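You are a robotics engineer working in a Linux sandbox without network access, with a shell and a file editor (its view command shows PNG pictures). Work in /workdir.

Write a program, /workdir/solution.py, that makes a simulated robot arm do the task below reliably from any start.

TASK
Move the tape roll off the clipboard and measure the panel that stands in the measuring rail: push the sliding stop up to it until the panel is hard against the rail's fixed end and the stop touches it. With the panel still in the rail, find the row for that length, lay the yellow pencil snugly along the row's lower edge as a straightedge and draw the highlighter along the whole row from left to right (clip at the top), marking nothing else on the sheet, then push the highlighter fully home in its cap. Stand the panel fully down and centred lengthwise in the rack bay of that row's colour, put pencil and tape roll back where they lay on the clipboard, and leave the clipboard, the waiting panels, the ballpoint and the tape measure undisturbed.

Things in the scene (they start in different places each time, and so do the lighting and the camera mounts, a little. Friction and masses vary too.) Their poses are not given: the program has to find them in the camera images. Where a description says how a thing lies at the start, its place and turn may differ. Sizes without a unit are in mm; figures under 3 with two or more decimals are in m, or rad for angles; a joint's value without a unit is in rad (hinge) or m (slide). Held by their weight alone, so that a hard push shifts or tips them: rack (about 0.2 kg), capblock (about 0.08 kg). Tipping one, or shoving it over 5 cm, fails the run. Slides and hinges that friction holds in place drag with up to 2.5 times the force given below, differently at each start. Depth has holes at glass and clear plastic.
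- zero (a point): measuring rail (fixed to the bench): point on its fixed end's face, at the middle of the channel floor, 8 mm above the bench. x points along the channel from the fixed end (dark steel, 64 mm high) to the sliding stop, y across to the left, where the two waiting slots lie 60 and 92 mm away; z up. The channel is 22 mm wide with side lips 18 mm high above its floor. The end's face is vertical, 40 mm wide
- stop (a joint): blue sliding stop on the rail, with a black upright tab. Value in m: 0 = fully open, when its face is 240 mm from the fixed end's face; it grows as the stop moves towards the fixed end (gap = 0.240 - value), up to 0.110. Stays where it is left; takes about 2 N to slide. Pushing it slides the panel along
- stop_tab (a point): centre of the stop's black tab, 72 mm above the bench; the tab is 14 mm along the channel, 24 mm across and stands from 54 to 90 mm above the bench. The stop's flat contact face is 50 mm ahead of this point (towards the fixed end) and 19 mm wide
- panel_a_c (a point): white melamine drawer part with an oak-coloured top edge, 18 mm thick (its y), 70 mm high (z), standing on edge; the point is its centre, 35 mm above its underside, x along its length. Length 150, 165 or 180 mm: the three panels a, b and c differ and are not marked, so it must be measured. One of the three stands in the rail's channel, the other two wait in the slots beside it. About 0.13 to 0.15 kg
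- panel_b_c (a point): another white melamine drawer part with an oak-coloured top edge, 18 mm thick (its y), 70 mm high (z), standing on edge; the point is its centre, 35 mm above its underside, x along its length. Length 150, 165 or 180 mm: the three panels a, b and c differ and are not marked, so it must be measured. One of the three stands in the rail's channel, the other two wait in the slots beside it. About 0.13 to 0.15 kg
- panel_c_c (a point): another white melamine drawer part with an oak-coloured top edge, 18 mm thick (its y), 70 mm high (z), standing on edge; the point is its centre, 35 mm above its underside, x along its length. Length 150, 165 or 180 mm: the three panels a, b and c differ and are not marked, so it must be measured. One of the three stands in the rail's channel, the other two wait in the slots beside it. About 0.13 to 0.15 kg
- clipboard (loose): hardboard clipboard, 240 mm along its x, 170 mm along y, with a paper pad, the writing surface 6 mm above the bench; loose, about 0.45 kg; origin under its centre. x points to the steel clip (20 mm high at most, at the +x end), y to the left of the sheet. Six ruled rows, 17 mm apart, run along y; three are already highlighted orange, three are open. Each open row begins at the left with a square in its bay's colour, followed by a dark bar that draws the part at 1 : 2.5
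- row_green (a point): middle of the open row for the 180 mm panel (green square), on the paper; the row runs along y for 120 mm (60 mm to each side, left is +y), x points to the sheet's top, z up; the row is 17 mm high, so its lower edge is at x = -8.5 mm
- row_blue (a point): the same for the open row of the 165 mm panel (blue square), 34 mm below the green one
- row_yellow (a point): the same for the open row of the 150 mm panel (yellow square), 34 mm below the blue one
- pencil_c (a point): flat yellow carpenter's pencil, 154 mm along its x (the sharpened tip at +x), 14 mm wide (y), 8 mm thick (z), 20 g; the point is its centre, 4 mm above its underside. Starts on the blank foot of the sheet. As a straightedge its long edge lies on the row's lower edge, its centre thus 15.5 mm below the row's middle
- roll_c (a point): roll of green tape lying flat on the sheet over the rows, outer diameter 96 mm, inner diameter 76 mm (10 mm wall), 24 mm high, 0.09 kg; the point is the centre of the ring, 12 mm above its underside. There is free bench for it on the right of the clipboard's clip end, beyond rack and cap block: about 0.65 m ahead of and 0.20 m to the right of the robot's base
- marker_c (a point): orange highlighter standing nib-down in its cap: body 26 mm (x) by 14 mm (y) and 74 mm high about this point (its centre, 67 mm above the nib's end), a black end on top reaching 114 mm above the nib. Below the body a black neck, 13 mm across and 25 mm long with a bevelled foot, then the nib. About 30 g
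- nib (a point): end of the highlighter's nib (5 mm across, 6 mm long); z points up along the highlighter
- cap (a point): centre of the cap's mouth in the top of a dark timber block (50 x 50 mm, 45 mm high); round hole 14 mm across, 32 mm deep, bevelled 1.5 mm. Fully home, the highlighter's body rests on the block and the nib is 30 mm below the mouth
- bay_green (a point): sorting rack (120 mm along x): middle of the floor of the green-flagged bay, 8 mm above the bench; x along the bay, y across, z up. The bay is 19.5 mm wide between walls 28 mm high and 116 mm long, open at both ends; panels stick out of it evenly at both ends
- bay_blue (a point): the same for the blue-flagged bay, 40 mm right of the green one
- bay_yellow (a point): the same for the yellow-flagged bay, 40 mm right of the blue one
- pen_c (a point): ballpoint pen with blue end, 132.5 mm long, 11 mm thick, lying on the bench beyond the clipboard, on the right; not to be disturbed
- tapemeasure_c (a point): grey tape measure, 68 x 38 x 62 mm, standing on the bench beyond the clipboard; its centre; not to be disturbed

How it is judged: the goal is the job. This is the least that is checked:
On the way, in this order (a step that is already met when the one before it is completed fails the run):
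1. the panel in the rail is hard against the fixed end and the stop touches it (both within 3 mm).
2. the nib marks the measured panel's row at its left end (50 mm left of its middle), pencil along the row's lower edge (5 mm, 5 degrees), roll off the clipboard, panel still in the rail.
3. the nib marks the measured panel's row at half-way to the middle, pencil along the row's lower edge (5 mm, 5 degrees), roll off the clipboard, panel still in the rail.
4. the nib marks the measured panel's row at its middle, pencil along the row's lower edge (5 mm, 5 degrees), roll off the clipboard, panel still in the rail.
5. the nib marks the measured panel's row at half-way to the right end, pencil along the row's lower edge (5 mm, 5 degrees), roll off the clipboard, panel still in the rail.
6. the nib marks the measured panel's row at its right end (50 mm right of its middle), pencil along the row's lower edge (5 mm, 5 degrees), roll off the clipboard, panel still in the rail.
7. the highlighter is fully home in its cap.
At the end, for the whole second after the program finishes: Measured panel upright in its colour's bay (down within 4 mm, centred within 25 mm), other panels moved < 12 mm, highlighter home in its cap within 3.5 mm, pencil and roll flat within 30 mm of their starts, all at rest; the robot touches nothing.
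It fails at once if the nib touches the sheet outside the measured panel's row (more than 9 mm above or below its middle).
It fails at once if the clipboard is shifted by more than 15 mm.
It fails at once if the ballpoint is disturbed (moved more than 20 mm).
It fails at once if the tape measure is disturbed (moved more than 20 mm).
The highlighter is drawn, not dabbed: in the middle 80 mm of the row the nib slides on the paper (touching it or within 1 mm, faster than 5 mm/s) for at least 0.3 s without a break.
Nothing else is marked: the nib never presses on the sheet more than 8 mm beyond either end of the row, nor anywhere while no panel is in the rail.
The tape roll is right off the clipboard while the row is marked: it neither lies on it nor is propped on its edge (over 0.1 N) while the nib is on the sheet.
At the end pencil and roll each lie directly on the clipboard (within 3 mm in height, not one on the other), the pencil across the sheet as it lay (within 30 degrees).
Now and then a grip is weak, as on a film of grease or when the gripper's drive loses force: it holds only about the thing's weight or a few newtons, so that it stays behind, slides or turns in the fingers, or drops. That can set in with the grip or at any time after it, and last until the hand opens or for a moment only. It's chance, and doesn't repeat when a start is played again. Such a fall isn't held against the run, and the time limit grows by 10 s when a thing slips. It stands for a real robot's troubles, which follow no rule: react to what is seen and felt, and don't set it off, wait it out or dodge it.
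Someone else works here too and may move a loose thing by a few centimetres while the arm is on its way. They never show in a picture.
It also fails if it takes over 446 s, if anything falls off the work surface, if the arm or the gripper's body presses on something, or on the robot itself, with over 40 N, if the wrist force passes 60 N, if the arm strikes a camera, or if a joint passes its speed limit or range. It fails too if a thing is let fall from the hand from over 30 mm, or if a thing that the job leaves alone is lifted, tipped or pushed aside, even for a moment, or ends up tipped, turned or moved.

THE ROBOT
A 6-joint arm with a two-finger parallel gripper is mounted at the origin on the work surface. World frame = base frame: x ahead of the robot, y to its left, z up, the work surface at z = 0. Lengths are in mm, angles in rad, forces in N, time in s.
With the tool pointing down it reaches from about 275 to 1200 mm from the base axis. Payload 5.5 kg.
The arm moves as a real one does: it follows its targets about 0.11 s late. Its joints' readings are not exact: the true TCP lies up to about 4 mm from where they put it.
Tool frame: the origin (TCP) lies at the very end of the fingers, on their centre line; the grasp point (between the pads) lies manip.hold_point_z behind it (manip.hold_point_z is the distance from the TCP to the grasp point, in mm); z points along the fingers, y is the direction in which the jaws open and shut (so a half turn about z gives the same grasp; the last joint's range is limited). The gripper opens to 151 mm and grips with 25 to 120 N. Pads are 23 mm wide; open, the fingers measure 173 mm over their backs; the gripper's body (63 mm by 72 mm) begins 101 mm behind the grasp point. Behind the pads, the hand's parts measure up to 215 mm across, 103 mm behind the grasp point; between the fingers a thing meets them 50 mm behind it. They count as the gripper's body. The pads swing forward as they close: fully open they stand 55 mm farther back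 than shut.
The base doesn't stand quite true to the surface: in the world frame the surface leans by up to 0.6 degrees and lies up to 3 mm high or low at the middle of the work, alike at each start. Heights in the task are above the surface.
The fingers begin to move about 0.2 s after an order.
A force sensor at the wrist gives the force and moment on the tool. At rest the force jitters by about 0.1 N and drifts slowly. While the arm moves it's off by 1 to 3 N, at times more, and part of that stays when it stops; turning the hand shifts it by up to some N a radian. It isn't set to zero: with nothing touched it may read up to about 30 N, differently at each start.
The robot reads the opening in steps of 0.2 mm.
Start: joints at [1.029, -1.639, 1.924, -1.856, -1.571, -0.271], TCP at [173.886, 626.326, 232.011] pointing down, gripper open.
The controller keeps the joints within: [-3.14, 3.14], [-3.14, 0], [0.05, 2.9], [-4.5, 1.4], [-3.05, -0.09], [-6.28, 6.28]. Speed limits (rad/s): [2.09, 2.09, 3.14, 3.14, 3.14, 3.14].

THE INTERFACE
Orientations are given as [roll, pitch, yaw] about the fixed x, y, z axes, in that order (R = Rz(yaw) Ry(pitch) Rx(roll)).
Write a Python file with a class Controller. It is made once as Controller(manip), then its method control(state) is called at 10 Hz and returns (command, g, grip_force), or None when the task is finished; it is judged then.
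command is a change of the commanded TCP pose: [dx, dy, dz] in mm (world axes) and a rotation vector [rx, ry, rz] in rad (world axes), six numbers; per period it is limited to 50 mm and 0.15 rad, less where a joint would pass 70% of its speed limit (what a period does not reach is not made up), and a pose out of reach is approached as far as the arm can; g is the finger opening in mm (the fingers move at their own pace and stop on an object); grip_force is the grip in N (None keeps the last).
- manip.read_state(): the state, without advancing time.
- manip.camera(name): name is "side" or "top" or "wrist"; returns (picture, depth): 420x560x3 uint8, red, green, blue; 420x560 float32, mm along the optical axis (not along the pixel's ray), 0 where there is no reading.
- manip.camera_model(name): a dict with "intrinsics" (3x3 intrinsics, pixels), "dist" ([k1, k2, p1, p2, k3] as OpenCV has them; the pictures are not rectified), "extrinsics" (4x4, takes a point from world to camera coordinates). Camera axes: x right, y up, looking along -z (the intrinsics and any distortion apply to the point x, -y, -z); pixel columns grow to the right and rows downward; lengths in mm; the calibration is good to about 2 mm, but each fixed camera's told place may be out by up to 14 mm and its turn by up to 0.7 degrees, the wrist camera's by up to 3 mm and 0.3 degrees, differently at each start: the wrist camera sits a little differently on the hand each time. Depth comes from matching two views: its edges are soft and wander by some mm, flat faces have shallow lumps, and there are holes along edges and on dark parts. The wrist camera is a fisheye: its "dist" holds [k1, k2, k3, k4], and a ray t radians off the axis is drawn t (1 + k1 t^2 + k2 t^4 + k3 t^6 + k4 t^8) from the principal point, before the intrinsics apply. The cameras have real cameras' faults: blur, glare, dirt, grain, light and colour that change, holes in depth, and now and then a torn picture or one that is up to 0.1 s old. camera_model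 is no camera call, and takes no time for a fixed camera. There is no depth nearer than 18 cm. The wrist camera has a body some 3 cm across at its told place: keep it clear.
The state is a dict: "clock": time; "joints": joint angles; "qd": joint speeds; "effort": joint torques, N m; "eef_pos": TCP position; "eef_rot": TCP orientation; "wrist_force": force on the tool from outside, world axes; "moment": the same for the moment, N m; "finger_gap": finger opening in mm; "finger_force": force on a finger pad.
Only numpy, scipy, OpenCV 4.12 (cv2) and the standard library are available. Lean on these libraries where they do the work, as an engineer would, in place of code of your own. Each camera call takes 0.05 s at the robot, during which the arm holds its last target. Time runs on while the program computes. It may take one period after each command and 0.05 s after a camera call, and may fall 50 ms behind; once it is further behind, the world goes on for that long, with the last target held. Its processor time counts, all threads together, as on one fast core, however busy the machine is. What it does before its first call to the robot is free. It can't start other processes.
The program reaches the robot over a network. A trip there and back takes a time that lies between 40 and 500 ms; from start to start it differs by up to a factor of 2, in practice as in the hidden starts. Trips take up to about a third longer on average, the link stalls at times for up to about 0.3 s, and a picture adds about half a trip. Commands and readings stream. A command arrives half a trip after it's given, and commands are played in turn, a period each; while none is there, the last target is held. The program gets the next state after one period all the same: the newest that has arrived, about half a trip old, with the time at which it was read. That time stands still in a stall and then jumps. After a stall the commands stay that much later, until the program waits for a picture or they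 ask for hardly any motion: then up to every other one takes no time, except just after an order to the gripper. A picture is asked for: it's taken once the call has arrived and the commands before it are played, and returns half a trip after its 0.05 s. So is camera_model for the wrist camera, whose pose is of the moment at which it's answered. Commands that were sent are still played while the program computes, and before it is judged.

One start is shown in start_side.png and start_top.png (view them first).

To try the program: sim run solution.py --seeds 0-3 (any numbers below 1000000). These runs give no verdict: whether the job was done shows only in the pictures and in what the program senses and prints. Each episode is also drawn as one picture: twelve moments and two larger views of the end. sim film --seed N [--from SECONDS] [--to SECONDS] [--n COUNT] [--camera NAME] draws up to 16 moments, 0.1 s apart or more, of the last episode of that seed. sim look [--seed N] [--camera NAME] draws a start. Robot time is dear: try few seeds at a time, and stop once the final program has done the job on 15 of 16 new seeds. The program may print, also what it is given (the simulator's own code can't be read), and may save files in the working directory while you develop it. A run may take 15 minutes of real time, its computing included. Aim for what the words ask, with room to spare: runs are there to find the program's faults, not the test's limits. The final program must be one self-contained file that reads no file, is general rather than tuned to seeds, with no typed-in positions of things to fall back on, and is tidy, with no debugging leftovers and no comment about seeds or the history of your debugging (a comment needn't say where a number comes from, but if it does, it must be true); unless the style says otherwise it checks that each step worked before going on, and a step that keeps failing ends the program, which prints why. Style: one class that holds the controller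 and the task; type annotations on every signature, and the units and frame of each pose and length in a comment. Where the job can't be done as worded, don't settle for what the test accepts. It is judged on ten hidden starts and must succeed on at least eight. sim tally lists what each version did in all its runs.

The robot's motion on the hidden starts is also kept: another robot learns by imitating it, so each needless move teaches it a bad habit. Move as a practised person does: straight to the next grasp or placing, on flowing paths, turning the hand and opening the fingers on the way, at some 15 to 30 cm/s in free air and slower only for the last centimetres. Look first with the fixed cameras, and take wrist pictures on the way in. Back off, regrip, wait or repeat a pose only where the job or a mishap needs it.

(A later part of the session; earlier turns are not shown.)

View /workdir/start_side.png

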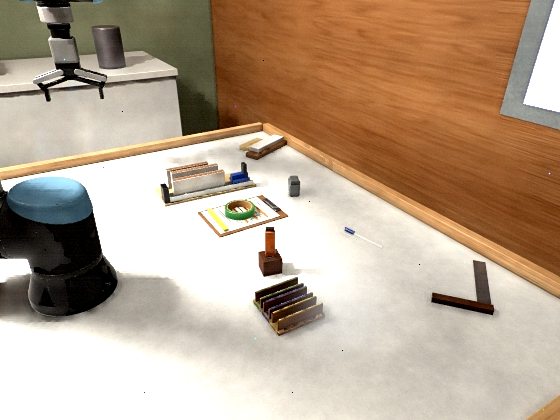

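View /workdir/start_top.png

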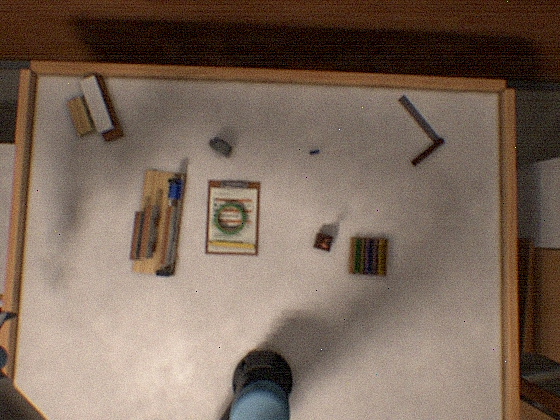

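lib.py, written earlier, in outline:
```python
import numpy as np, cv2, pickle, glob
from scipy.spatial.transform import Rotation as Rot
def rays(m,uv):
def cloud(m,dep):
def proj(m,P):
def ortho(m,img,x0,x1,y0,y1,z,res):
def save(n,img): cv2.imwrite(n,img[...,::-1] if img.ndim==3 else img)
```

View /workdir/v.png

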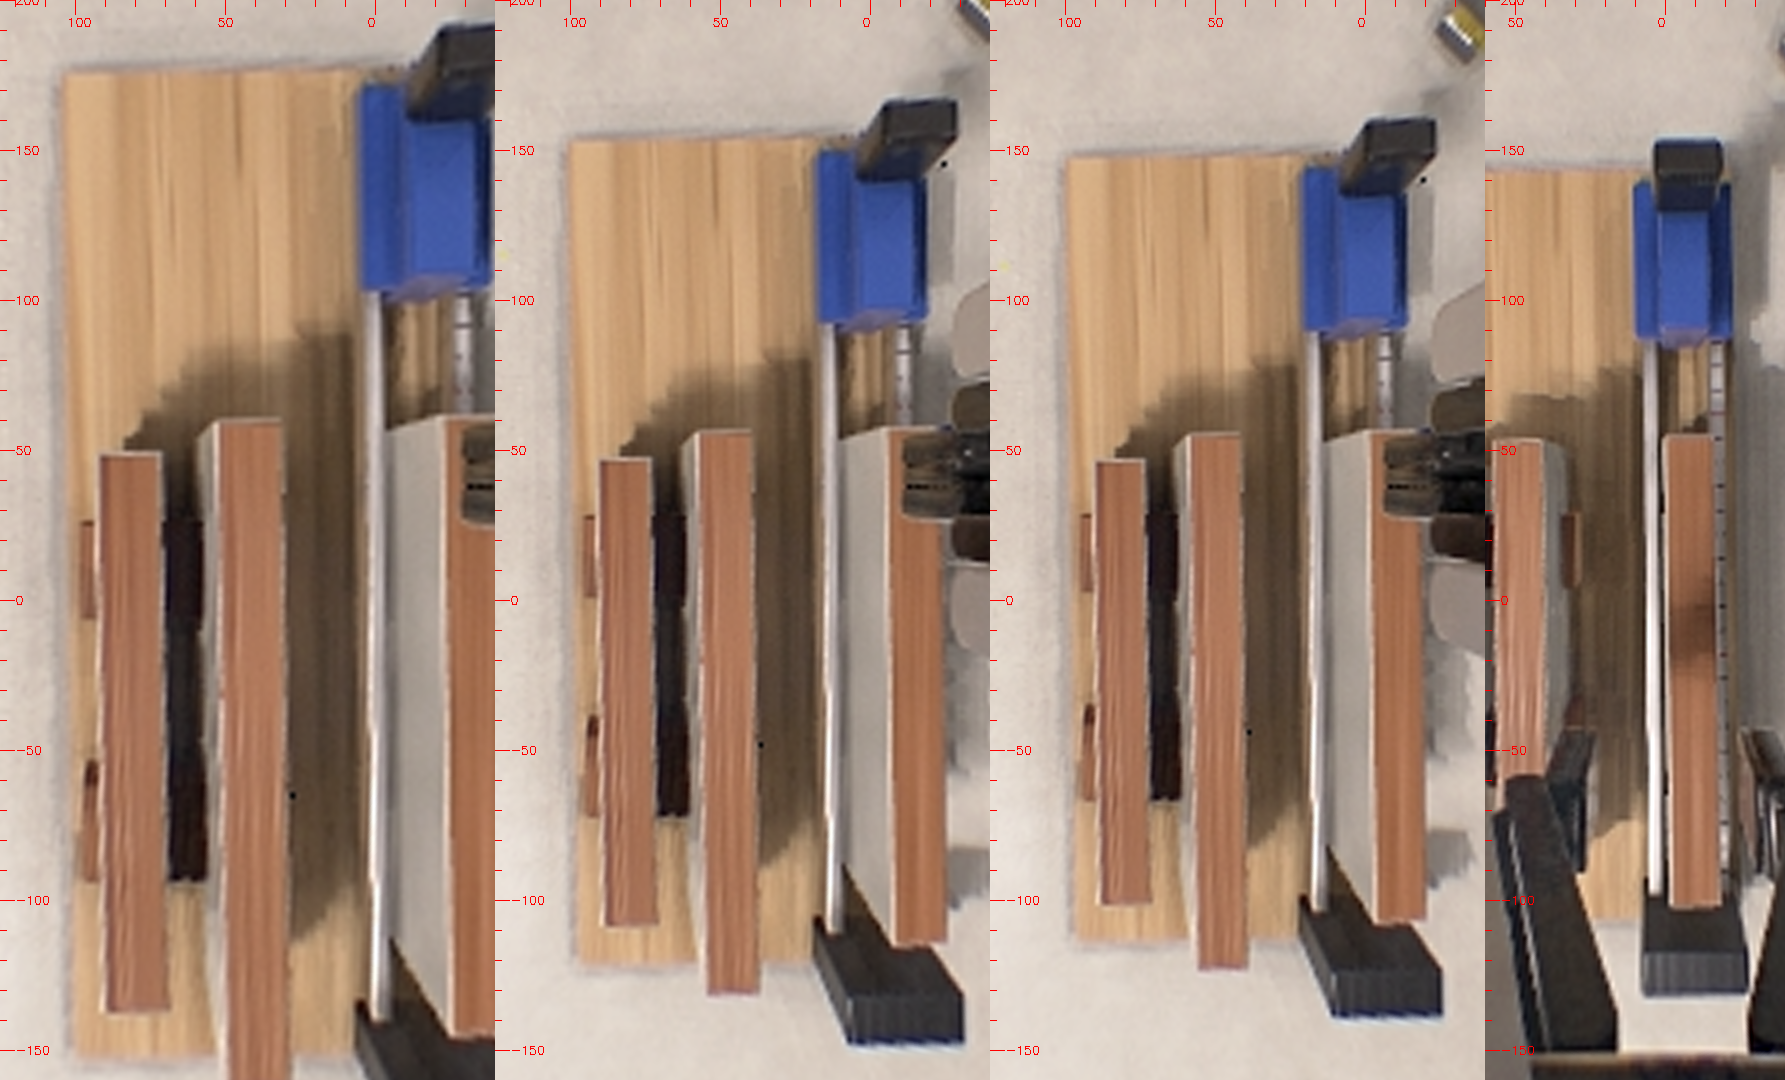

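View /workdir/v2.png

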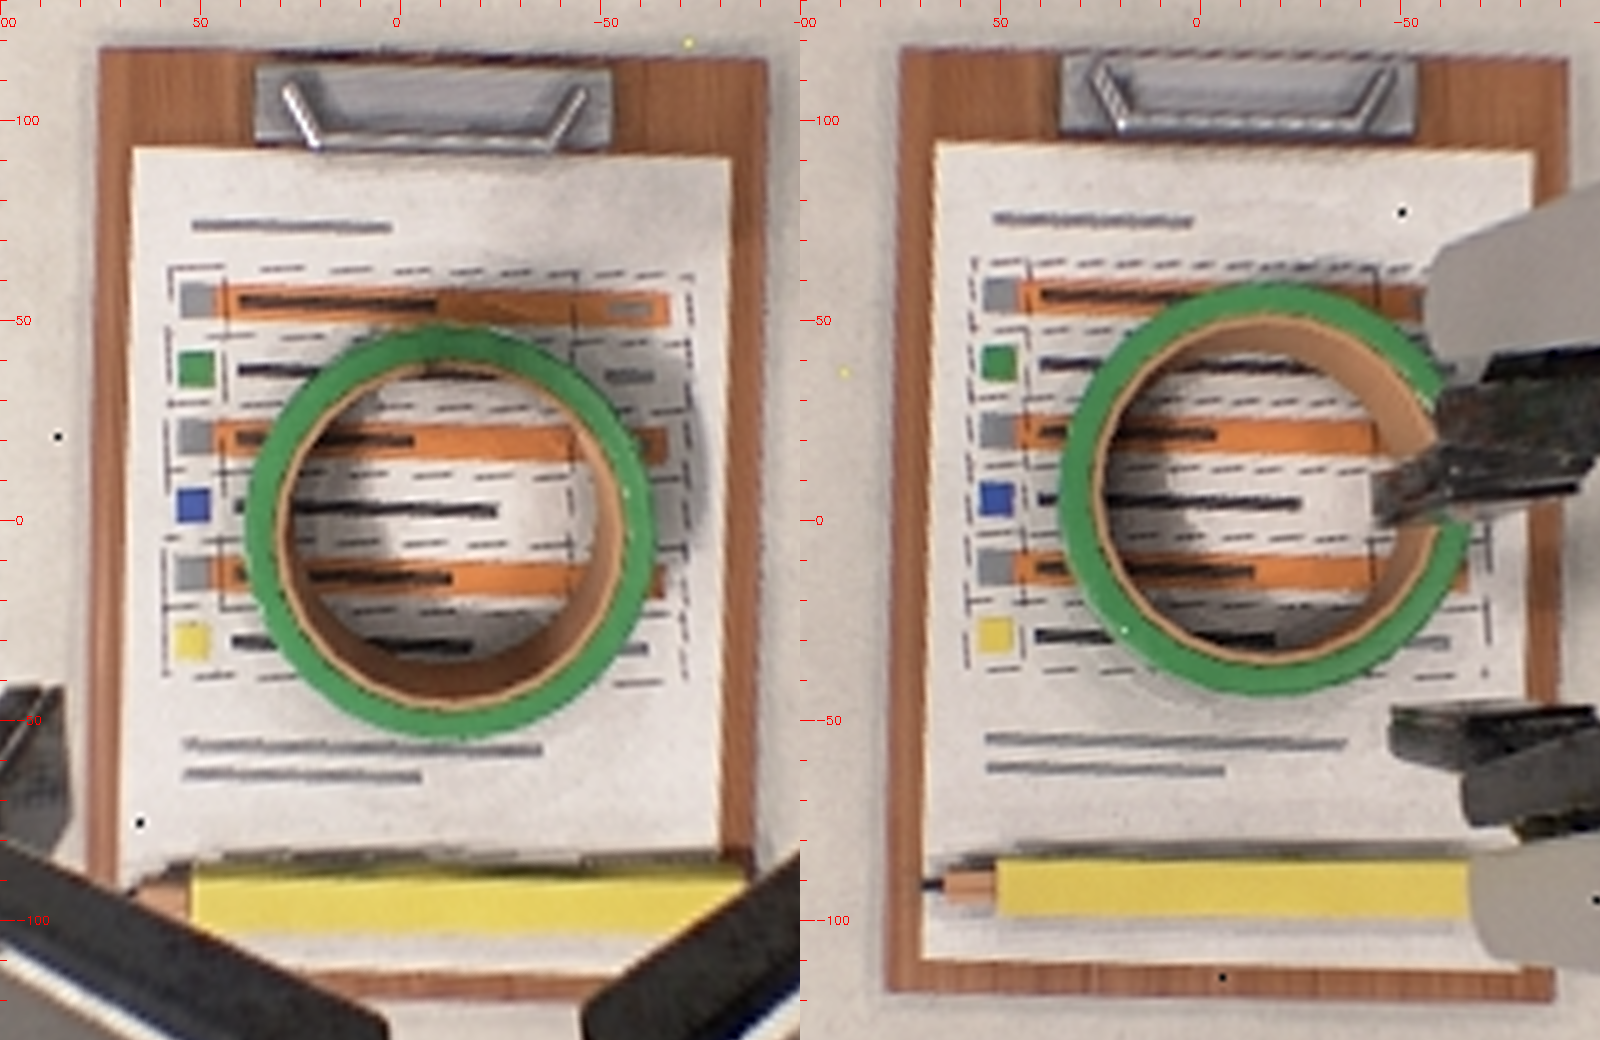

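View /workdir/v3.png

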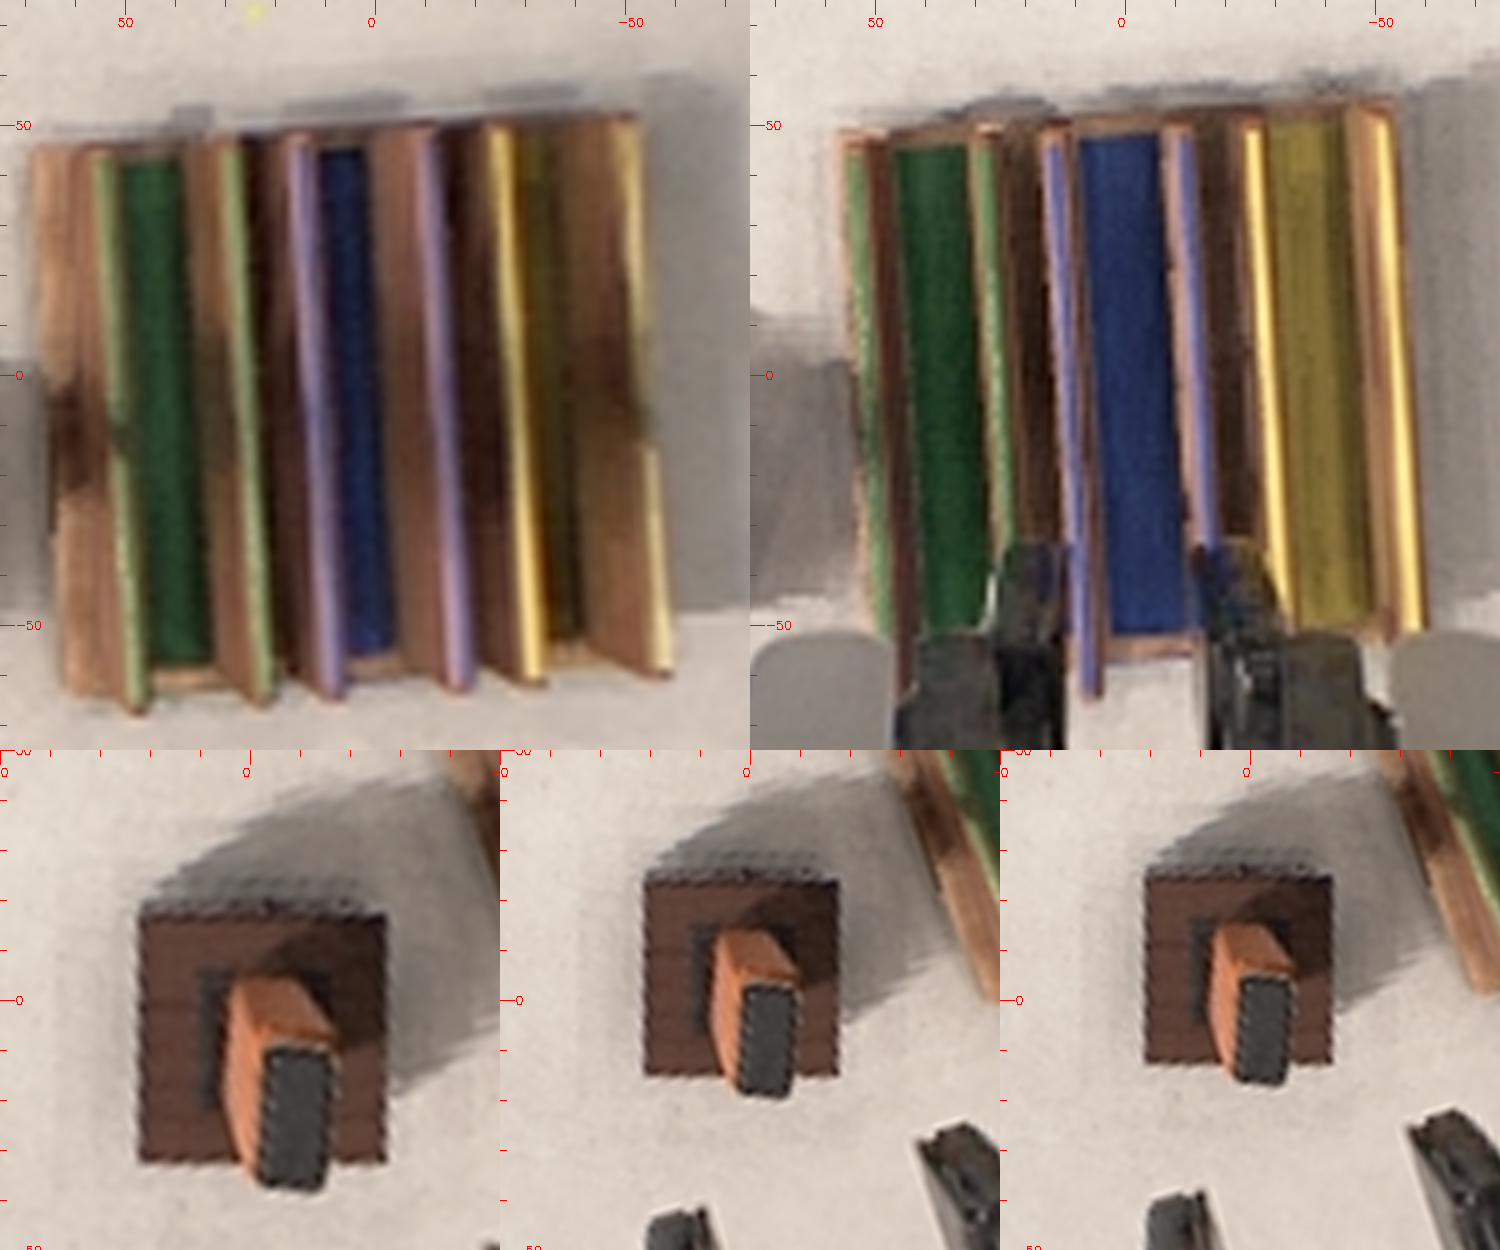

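```bash
cd /workdir; cat > cal.py <<'E'
from lib import *
from scipy.optimize import least_squares
from scipy import ndimage as ndi
D=[pickle.load(open(f,'rb')) for f in sorted(glob.glob('d/s_*'))]
def told(o):
    st=o['st'];T=np.eye(4);T[:3,:3]=Rot.from_euler('xyz',st['eef_rot']).as_matrix();T[:3,3]=st['eef_pos']
    return np.linalg.inv(T)@np.linalg.inv(o['wrist_m']['extrinsics'])
M=told(D[0]);m0=dict(D[0]['wrist_m']);m0['extrinsics']=np.linalg.inv(M)
def back(X,Y,ax,val):
    r=M[:3,:3]@rays(m0,[[110+(X+.5)/5-.5,220+(Y+.5)/5-.5]])[0];return M[:3,3]+r*(val-M[ax,3])/r[ax]
for n,a in dict(padtip=[(435,68,2,-55),(452,175,2,-55)],tip=[(392,63,2,-55),(415,63,2,-55)],outer=[(385,70,0,11.5),(312,150,0,11.5)],link=[(320,165,0,12.8),(765,272,0,12.8)],end=[(800,292,2,-128),(802,320,2,-128)],body=[(810,327,0,16),(870,327,0,16)],cover=[(500,620,0,16),(870,634,0,16)],side=[(505,440,0,16),(445,600,0,16)]).items():
    print(n,[back(*x) for x in a])
E
python3 cal.py
```

```text
padtip [array([  9.3  , -75.386, -55.   ]), array([-12.338, -75.415, -55.   ])]
tip [array([ 10.05 , -83.902, -55.   ]), array([ 10.171, -79.23 , -55.   ])]
outer [array([ 11.5  , -82.314, -61.559]), array([ 11.5  , -81.988, -92.411])]
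link [array([ 12.8  , -77.031, -99.172]), array([  12.8  ,  -11.45 , -120.238])]
end [array([  15.488,   -7.138, -128.   ]), array([  11.743,   -7.012, -128.   ])]
body [array([  16.   ,   -5.874, -134.938]), array([  16.   ,    0.111, -134.94 ])]
cover [array([  16.   ,  -27.746, -174.567]), array([  16.   ,   -0.56 , -173.746])]
side [array([  16.   ,  -32.406, -154.001]), array([  16.   ,  -32.497, -173.355])]
```

```bash
cd /workdir; cat > cal2.py <<'E'
exec(open('cal.py').read().split('for n,a')[0])
def model(q):
    # right-hand half (y>0); bright side on the left seen from the camera
    H=np.array([[[8,q[0],-55],[-9,q[0],-55]],
      [[q[1],83,-55],[q[1],78,-55]],
      [[11.5,q[2],-88],[11.5,q[2],-63]],
      [[12.8,14,q[3]],[12.8,72,q[4]]],
      [[15,q[5],-128],[12,q[5],-128]],
      [[16,0,q[6]],[16,6,q[6]]],
      [[16,26,q[7]],[16,0,q[7]]],
      [[16,q[8],-158],[16,q[8],-171]]],float)
    H[0]=H[0,::-1];H[1]=H[1,::-1];H[2]=H[2,::-1];H[4]=H[4,::-1]
    return np.concatenate([H,(H*[1,-1,1])[:,::-1]])
def cam(x):
    T=M.copy();T[:3,3]+=x[:3];T[:3,:3]=Rot.from_rotvec(x[3:]).as_matrix()@T[:3,:3];m=dict(m0);m['extrinsics']=np.linalg.inv(T);return m
q=np.array([75.4,10.1,82.2,-119.4,-100.8,7.1,-135,-174,32.4])
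S=model(q);n=[max(3,int(np.linalg.norm(np.diff(proj(m0,s),axis=0))/2)) for s in S]
idx=np.repeat(np.arange(len(S)),n);t=np.concatenate([(np.arange(k)+.5)/k for k in n])[:,None]
def pts(q,x,dt=0): S=model(q);return proj(cam(x),S[idx,0]+(t+dt)*(S[idx,1]-S[idx,0]))
def search(F,q,x,reach):
    p=pts(q,x);d=pts(q,x,.01)-p;d/=np.linalg.norm(d,axis=1)[:,None];nn=np.c_[d[:,1],-d[:,0]]
    s=np.arange(-reach-1,reach+1.01,.25);g=(p[:,None]+s[None,:,None]*nn[:,None]).astype(np.float32)
    pr=ndi.map_coordinates(F,[g[...,1],g[...,0]],order=1);G=ndi.gaussian_filter1d(pr,3,axis=1,order=1)
    k=G[:,4:-4].argmax(1)+4;r=np.arange(len(k));a,b,c=G[r,k-1],G[r,k],G[r,k+1]
    off=s[k]+.25*np.clip((a-c)/(2*(a-2*b+c)-1e-9),-1,1)
    return p+off[:,None]*nn,nn,b
X=np.zeros((16,6));sig=np.array([2,2,2,.003,.003,.003])
Fs=[cv2.GaussianBlur(o['wrist'][0][0].mean(2).astype(np.float32),(0,0),.6) for o in D]
for it,reach in enumerate((9,6,3,2,2,2)):
    obs=[search(F,q,x,reach) for F,x in zip(Fs,X)]
    def res(i,q,x): e,nn,b=obs[i];return ((pts(q,x)-e)*nn).sum(1)
    for i in range(16): X[i]=least_squares(lambda x:np.r_[res(i,q,x),x/sig*.5],X[i],loss='cauchy',f_scale=max(.4,reach/5),x_scale=sig).x
    if it>1:
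        X-=X.mean(0)
        q=least_squares(lambda q:np.concatenate([res(i,q,X[i]) for i in range(16)]),q,loss='cauchy',f_scale=.4).x
print(q);print(X*[1,1,1,57.3,57.3,57.3]);print(np.linalg.norm(X[:,:3],axis=1))
for i in range(16): r=res(i,q,X[i]);print(i,np.mean(np.abs(r)<.6).round(2),np.array([np.median(r[idx==k]) for k in range(len(S))]).round(1))
r=[]
for i in (1,6):
    im=cv2.resize(D[i]['wrist'][0][0][220:360,110:460],None,fx=5,fy=5,interpolation=cv2.INTER_CUBIC);im=((im/255.)**.6*255).astype(np.uint8)
    for p,nn in zip(pts(q,X[i]),obs[i][1]): a=(p-[110,220]+.5)*5;cv2.line(im,tuple(a.astype(int)),tuple((a+nn*8).astype(int)),(255,0,0))
    r.append(im)
save('v.png',np.vstack(r))
E
python3 cal2.py
```

View /workdir/v.png

```text
[  76.024   11.267   85.203 -117.251  -98.768    7.956 -133.233 -172.766   34.609]
[[ 1.602 -1.172  0.557 -0.108 -0.132  0.067]
 [ 0.919  1.944  0.013 -0.033 -0.077  0.091]
 [ 1.681 -0.472 -0.313  0.091 -0.052 -0.104]
 [-0.87  -0.584  1.01  -0.18   0.039 -0.011]
 [-0.999 -0.104 -3.024 -0.064  0.088  0.098]
 [-2.59  -0.958 -1.748  0.055  0.046 -0.169]
 [-0.664 -1.11   1.715 -0.072  0.083  0.042]
 [-0.667  1.141  0.146  0.063  0.132  0.18 ]
 [ 0.074  1.3    0.273  0.17   0.066 -0.053]
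 [-0.005 -1.114  0.799  0.116 -0.251 -0.006]
 [ 1.589  1.528 -1.935 -0.155 -0.053  0.053]
 [ 1.981 -0.342 -1.359  0.253  0.033  0.022]
 [-1.622 -0.141  1.433 -0.107  0.041 -0.055]
 [-0.202 -1.434  1.095  0.144 -0.042 -0.151]
 [ 1.058 -1.061  0.302 -0.116 -0.111 -0.01 ]
 [-1.286  2.58   1.037 -0.056  0.19   0.005]]
[2.062 2.15  1.774 1.455 3.187 3.268 2.148 1.33  1.33  1.371 2.934 2.427 2.169 1.816 1.528 3.064]
0 0.93 [ 0.2  0.2  0.5  0.  -0.5 -0.  -0.   1.7  0.3 -0.1 -0.3 -0.2  0.5  0.2  0.  -0.3]
1 0.86 [ 0.4  0.1  0.3  0.1 -0.6 -0.2 -0.1  1.8  0.1 -0.1 -0.4 -0.1  0.1 -0.2  0.1  0.5]
2 0.89 [-0.4  0.2  0.5  0.  -1.  -0.3 -0.2  1.4 -0.1 -0.3 -0.1 -0.1  0.5 -0.2  0.2 -0.3]
3 0.89 [-0.2  0.1  0.5  0.1 -0.7 -0.1 -0.   1.7  0.  -0.2 -0.3 -0.1  0.5 -0.2  0.1 -0.3]
4 0.91 [ 0.1 -0.   0.5  0.  -0.5 -0.  -0.2  1.6  0.  -0.4 -0.3 -0.1  0.3  0.   0.1 -0.3]
5 0.87 [-0.2 -0.1  0.2  0.2 -0.9  0.7 -0.1  1.7  0.1 -0.4 -0.3 -0.1  0.3  0.3  0.  -0.3]
6 0.9 [-0.1 -0.1  0.8  0.1 -0.8 -0.2 -0.2  1.7 -0.  -0.2 -0.3 -0.   0.4 -0.2  0.1 -0.3]
7 0.89 [-0.2  0.1  0.3  0.1 -0.5  0.2 -0.1  2.   0.1 -0.3 -0.2 -0.1  0.2  0.2  0.1 -0.2]
8 0.91 [-0.2  0.   0.4  0.1 -0.5  0.1 -0.1  2.   0.2 -0.4 -0.2 -0.2  0.2  0.1  0.1 -0.3]
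9 0.89 [-0.2 -0.1  0.4  0.2 -1.  -0.1 -0.1  1.7  0.1 -0.2 -0.3 -0.1  0.5 -0.2  0.1 -0.2]
10 0.88 [ 0.1  0.1  0.4  0.1 -0.5 -0.1 -0.   1.7  0.  -0.2 -0.4 -0.1  0.4 -0.2  0.1  0.7]
11 0.87 [-0.1 -0.   0.3  0.1 -0.7  0.5 -0.   1.6  0.1 -0.3 -0.4 -0.1  0.4  0.8  0.1 -0.3]
12 0.89 [-0.2  0.   0.4  0.2 -0.7  0.  -0.1  1.8  0.1 -0.4 -0.3 -0.1  0.2  0.   0.  -0.3]
13 0.87 [-0.   0.2  0.9 -0.1 -0.7 -0.  -0.   1.6  0.  -0.4 -0.1 -0.1  0.4  0.2 -0.  -0.3]
14 0.88 [-0.1  0.   0.4  0.1 -0.8  0.1 -0.   1.7  0.2 -0.4 -0.3 -0.1  0.3  0.1  0.1 -0.3]
15 0.89 [-0.2  0.1  0.4  0.1 -0.2  0.1 -0.1  1.8  0.2 -0.4 -0.2 -0.1  0.1  0.1  0.1 -0.2]
```

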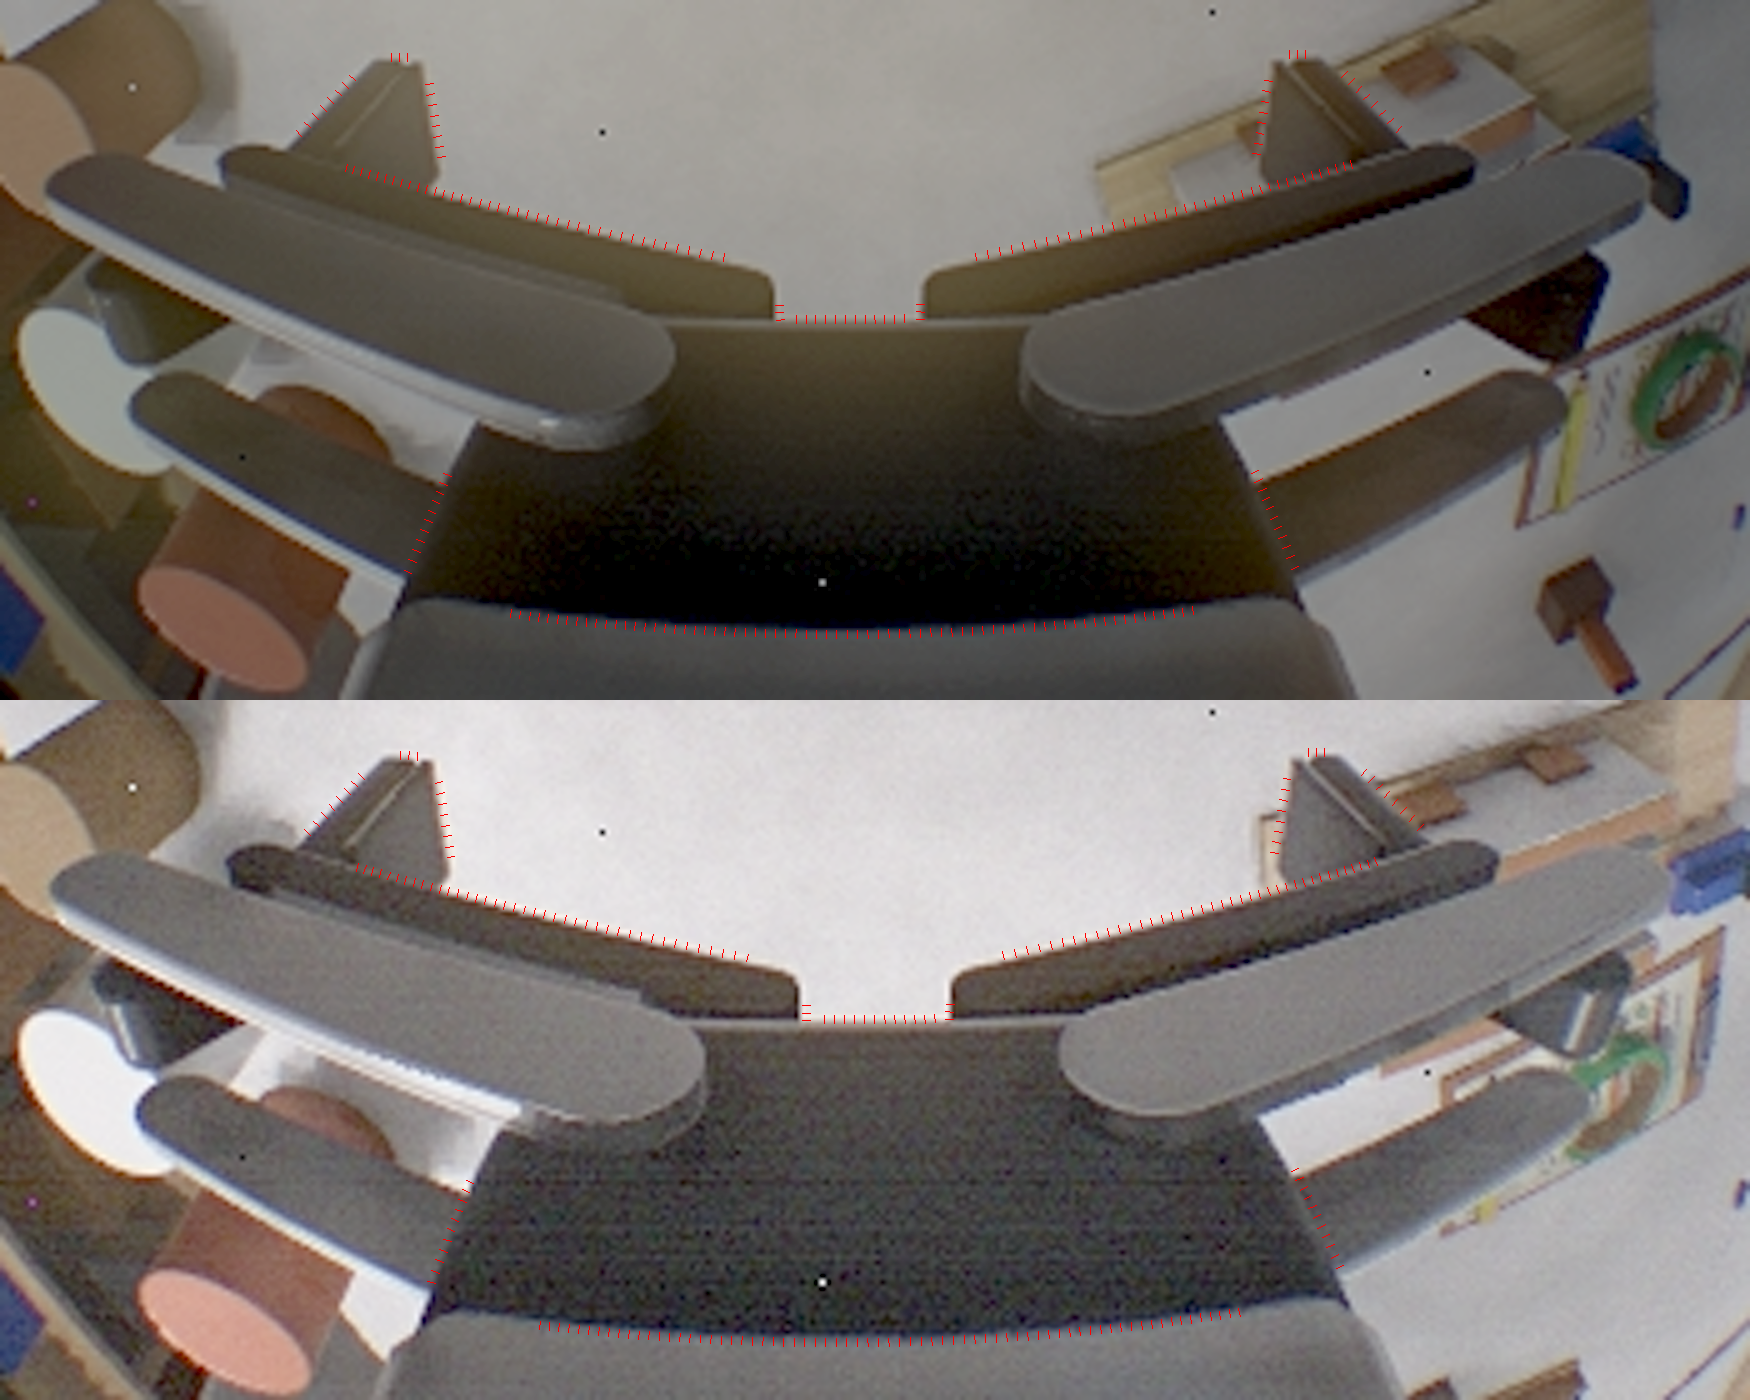

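```bash
cd /workdir; sed -i 's/X-=X.mean(0)/X[:,[0,2,4]]-=X.mean(0)[[0,2,4]]/; s/(9,6,3,2,2,2)/(9,6,3,3,3,2,2,2,2)/; s/np.r_\[res(i,q,x),x\/sig\*.5\]/np.r_[res(i,q,x),x\/sig*.2]/' cal2.py; python3 cal2.py; python3 -c "
exec(open('cal.py').read().split('for n,a')[0]);print(Rot.from_matrix(M[:3,:3]).as_euler('xyz',degrees=True))"
```

```text
[  76.01    11.327   85.129 -117.166  -98.945    7.848 -133.221 -172.759   34.162]
[[ 1.494 -0.597  0.544  0.073 -0.09  -0.03 ]
 [ 1.145  2.23  -0.029  0.082 -0.15  -0.041]
 [ 1.334 -0.078 -0.282  0.237  0.062 -0.249]
 [-0.913 -0.096  1.015 -0.019  0.055 -0.142]
 [-1.097  0.425 -2.964  0.118  0.112 -0.012]
 [-2.616 -0.407 -1.696  0.23   0.047 -0.289]
 [-0.613 -0.514  1.705  0.125  0.065 -0.067]
 [-0.418  1.79   0.109  0.258  0.052  0.08 ]
 [ 0.346  1.978  0.228  0.365 -0.02  -0.154]
 [-0.074 -0.574  0.782  0.285 -0.218 -0.12 ]
 [ 1.676  1.768 -1.938 -0.052 -0.088 -0.088]
 [ 1.88   0.14  -1.339  0.415  0.055 -0.112]
 [-1.624  0.367  1.43   0.057  0.047 -0.183]
 [-0.302 -0.838  1.118  0.331 -0.01  -0.229]
 [ 0.87  -0.621  0.309  0.039 -0.046 -0.153]
 [-1.088  2.849  1.008  0.046  0.129 -0.151]]
[1.698 2.507 1.366 1.369 3.188 3.144 1.883 1.841 2.021 0.973 3.113 2.312 2.195 1.429 1.113 3.212]
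0 0.96 [ 0.3 -0.1  0.1 -0.   0.4  0.   0.2  0.4  0.2  0.1 -0.  -0.1 -0.1  0.2 -0.  -0. ]
1 0.95 [ 0.5 -0.  -0.   0.   0.1 -0.2  0.   0.3  0.1  0.2 -0.1  0.  -0.1 -0.2 -0.   0.1]
2 0.96 [-0.4 -0.1  0.2  0.  -0.2 -0.2 -0.1 -0.1 -0.3 -0.1  0.2 -0.   0.1 -0.1 -0.  -0. ]
3 0.95 [-0.1 -0.1  0.1  0.1  0.2 -0.2  0.1  0.  -0.1  0.1  0.  -0.  -0.1 -0.2 -0.1 -0.1]
4 0.96 [ 0.1 -0.3  0.2 -0.   0.3 -0.1  0.  -0.  -0.  -0.1 -0.  -0.  -0.1  0.1 -0.  -0.1]
5 0.95 [-0.1 -0.4 -0.2  0.2  0.   0.6  0.1 -0.   0.  -0.1  0.  -0.1 -0.2  0.2 -0.  -0.1]
6 0.96 [ 0.  -0.3  0.3  0.   0.1 -0.2 -0.   0.  -0.1  0.1 -0.   0.  -0.1 -0.2 -0.1 -0.1]
7 0.96 [-0.  -0.1 -0.2  0.1  0.5  0.1  0.1  0.1  0.1  0.   0.  -0.  -0.5  0.1 -0.  -0.1]
8 0.92 [-0.  -0.1 -0.1  0.1  0.6  0.1  0.1  0.2  0.2  0.   0.1 -0.1 -0.5  0.1 -0.1 -0.1]
9 0.97 [-0.1 -0.3 -0.   0.1 -0.1 -0.1  0.  -0.  -0.1  0.1  0.  -0.  -0.1 -0.2  0.  -0. ]
10 0.92 [ 0.2 -0.1  0.   0.   0.2 -0.1  0.   0.2 -0.   0.1 -0.2  0.1  0.1 -0.2 -0.   0.5]
11 0.94 [-0.1 -0.3 -0.1 -0.   0.2  0.6  0.1 -0.1 -0.  -0.  -0.  -0.  -0.1  0.9 -0.  -0.1]
12 0.96 [-0.1 -0.2 -0.1  0.1  0.3  0.   0.1  0.1 -0.  -0.1  0.  -0.  -0.3  0.  -0.1 -0.1]
13 0.95 [ 0.   0.   0.6 -0.   0.2 -0.   0.1 -0.1 -0.1 -0.2  0.1 -0.1 -0.1  0.2 -0.2 -0.1]
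14 0.97 [-0.  -0.3 -0.   0.1  0.   0.1  0.1 -0.1  0.1 -0.1  0.  -0.1 -0.2  0.1 -0.1 -0.1]
15 0.92 [ 0.1 -0.  -0.   0.   0.6  0.   0.   0.6  0.1  0.   0.1 -0.  -0.3  0.1 -0.1 -0.6]
[162.326   0.054  90.09 ]
```

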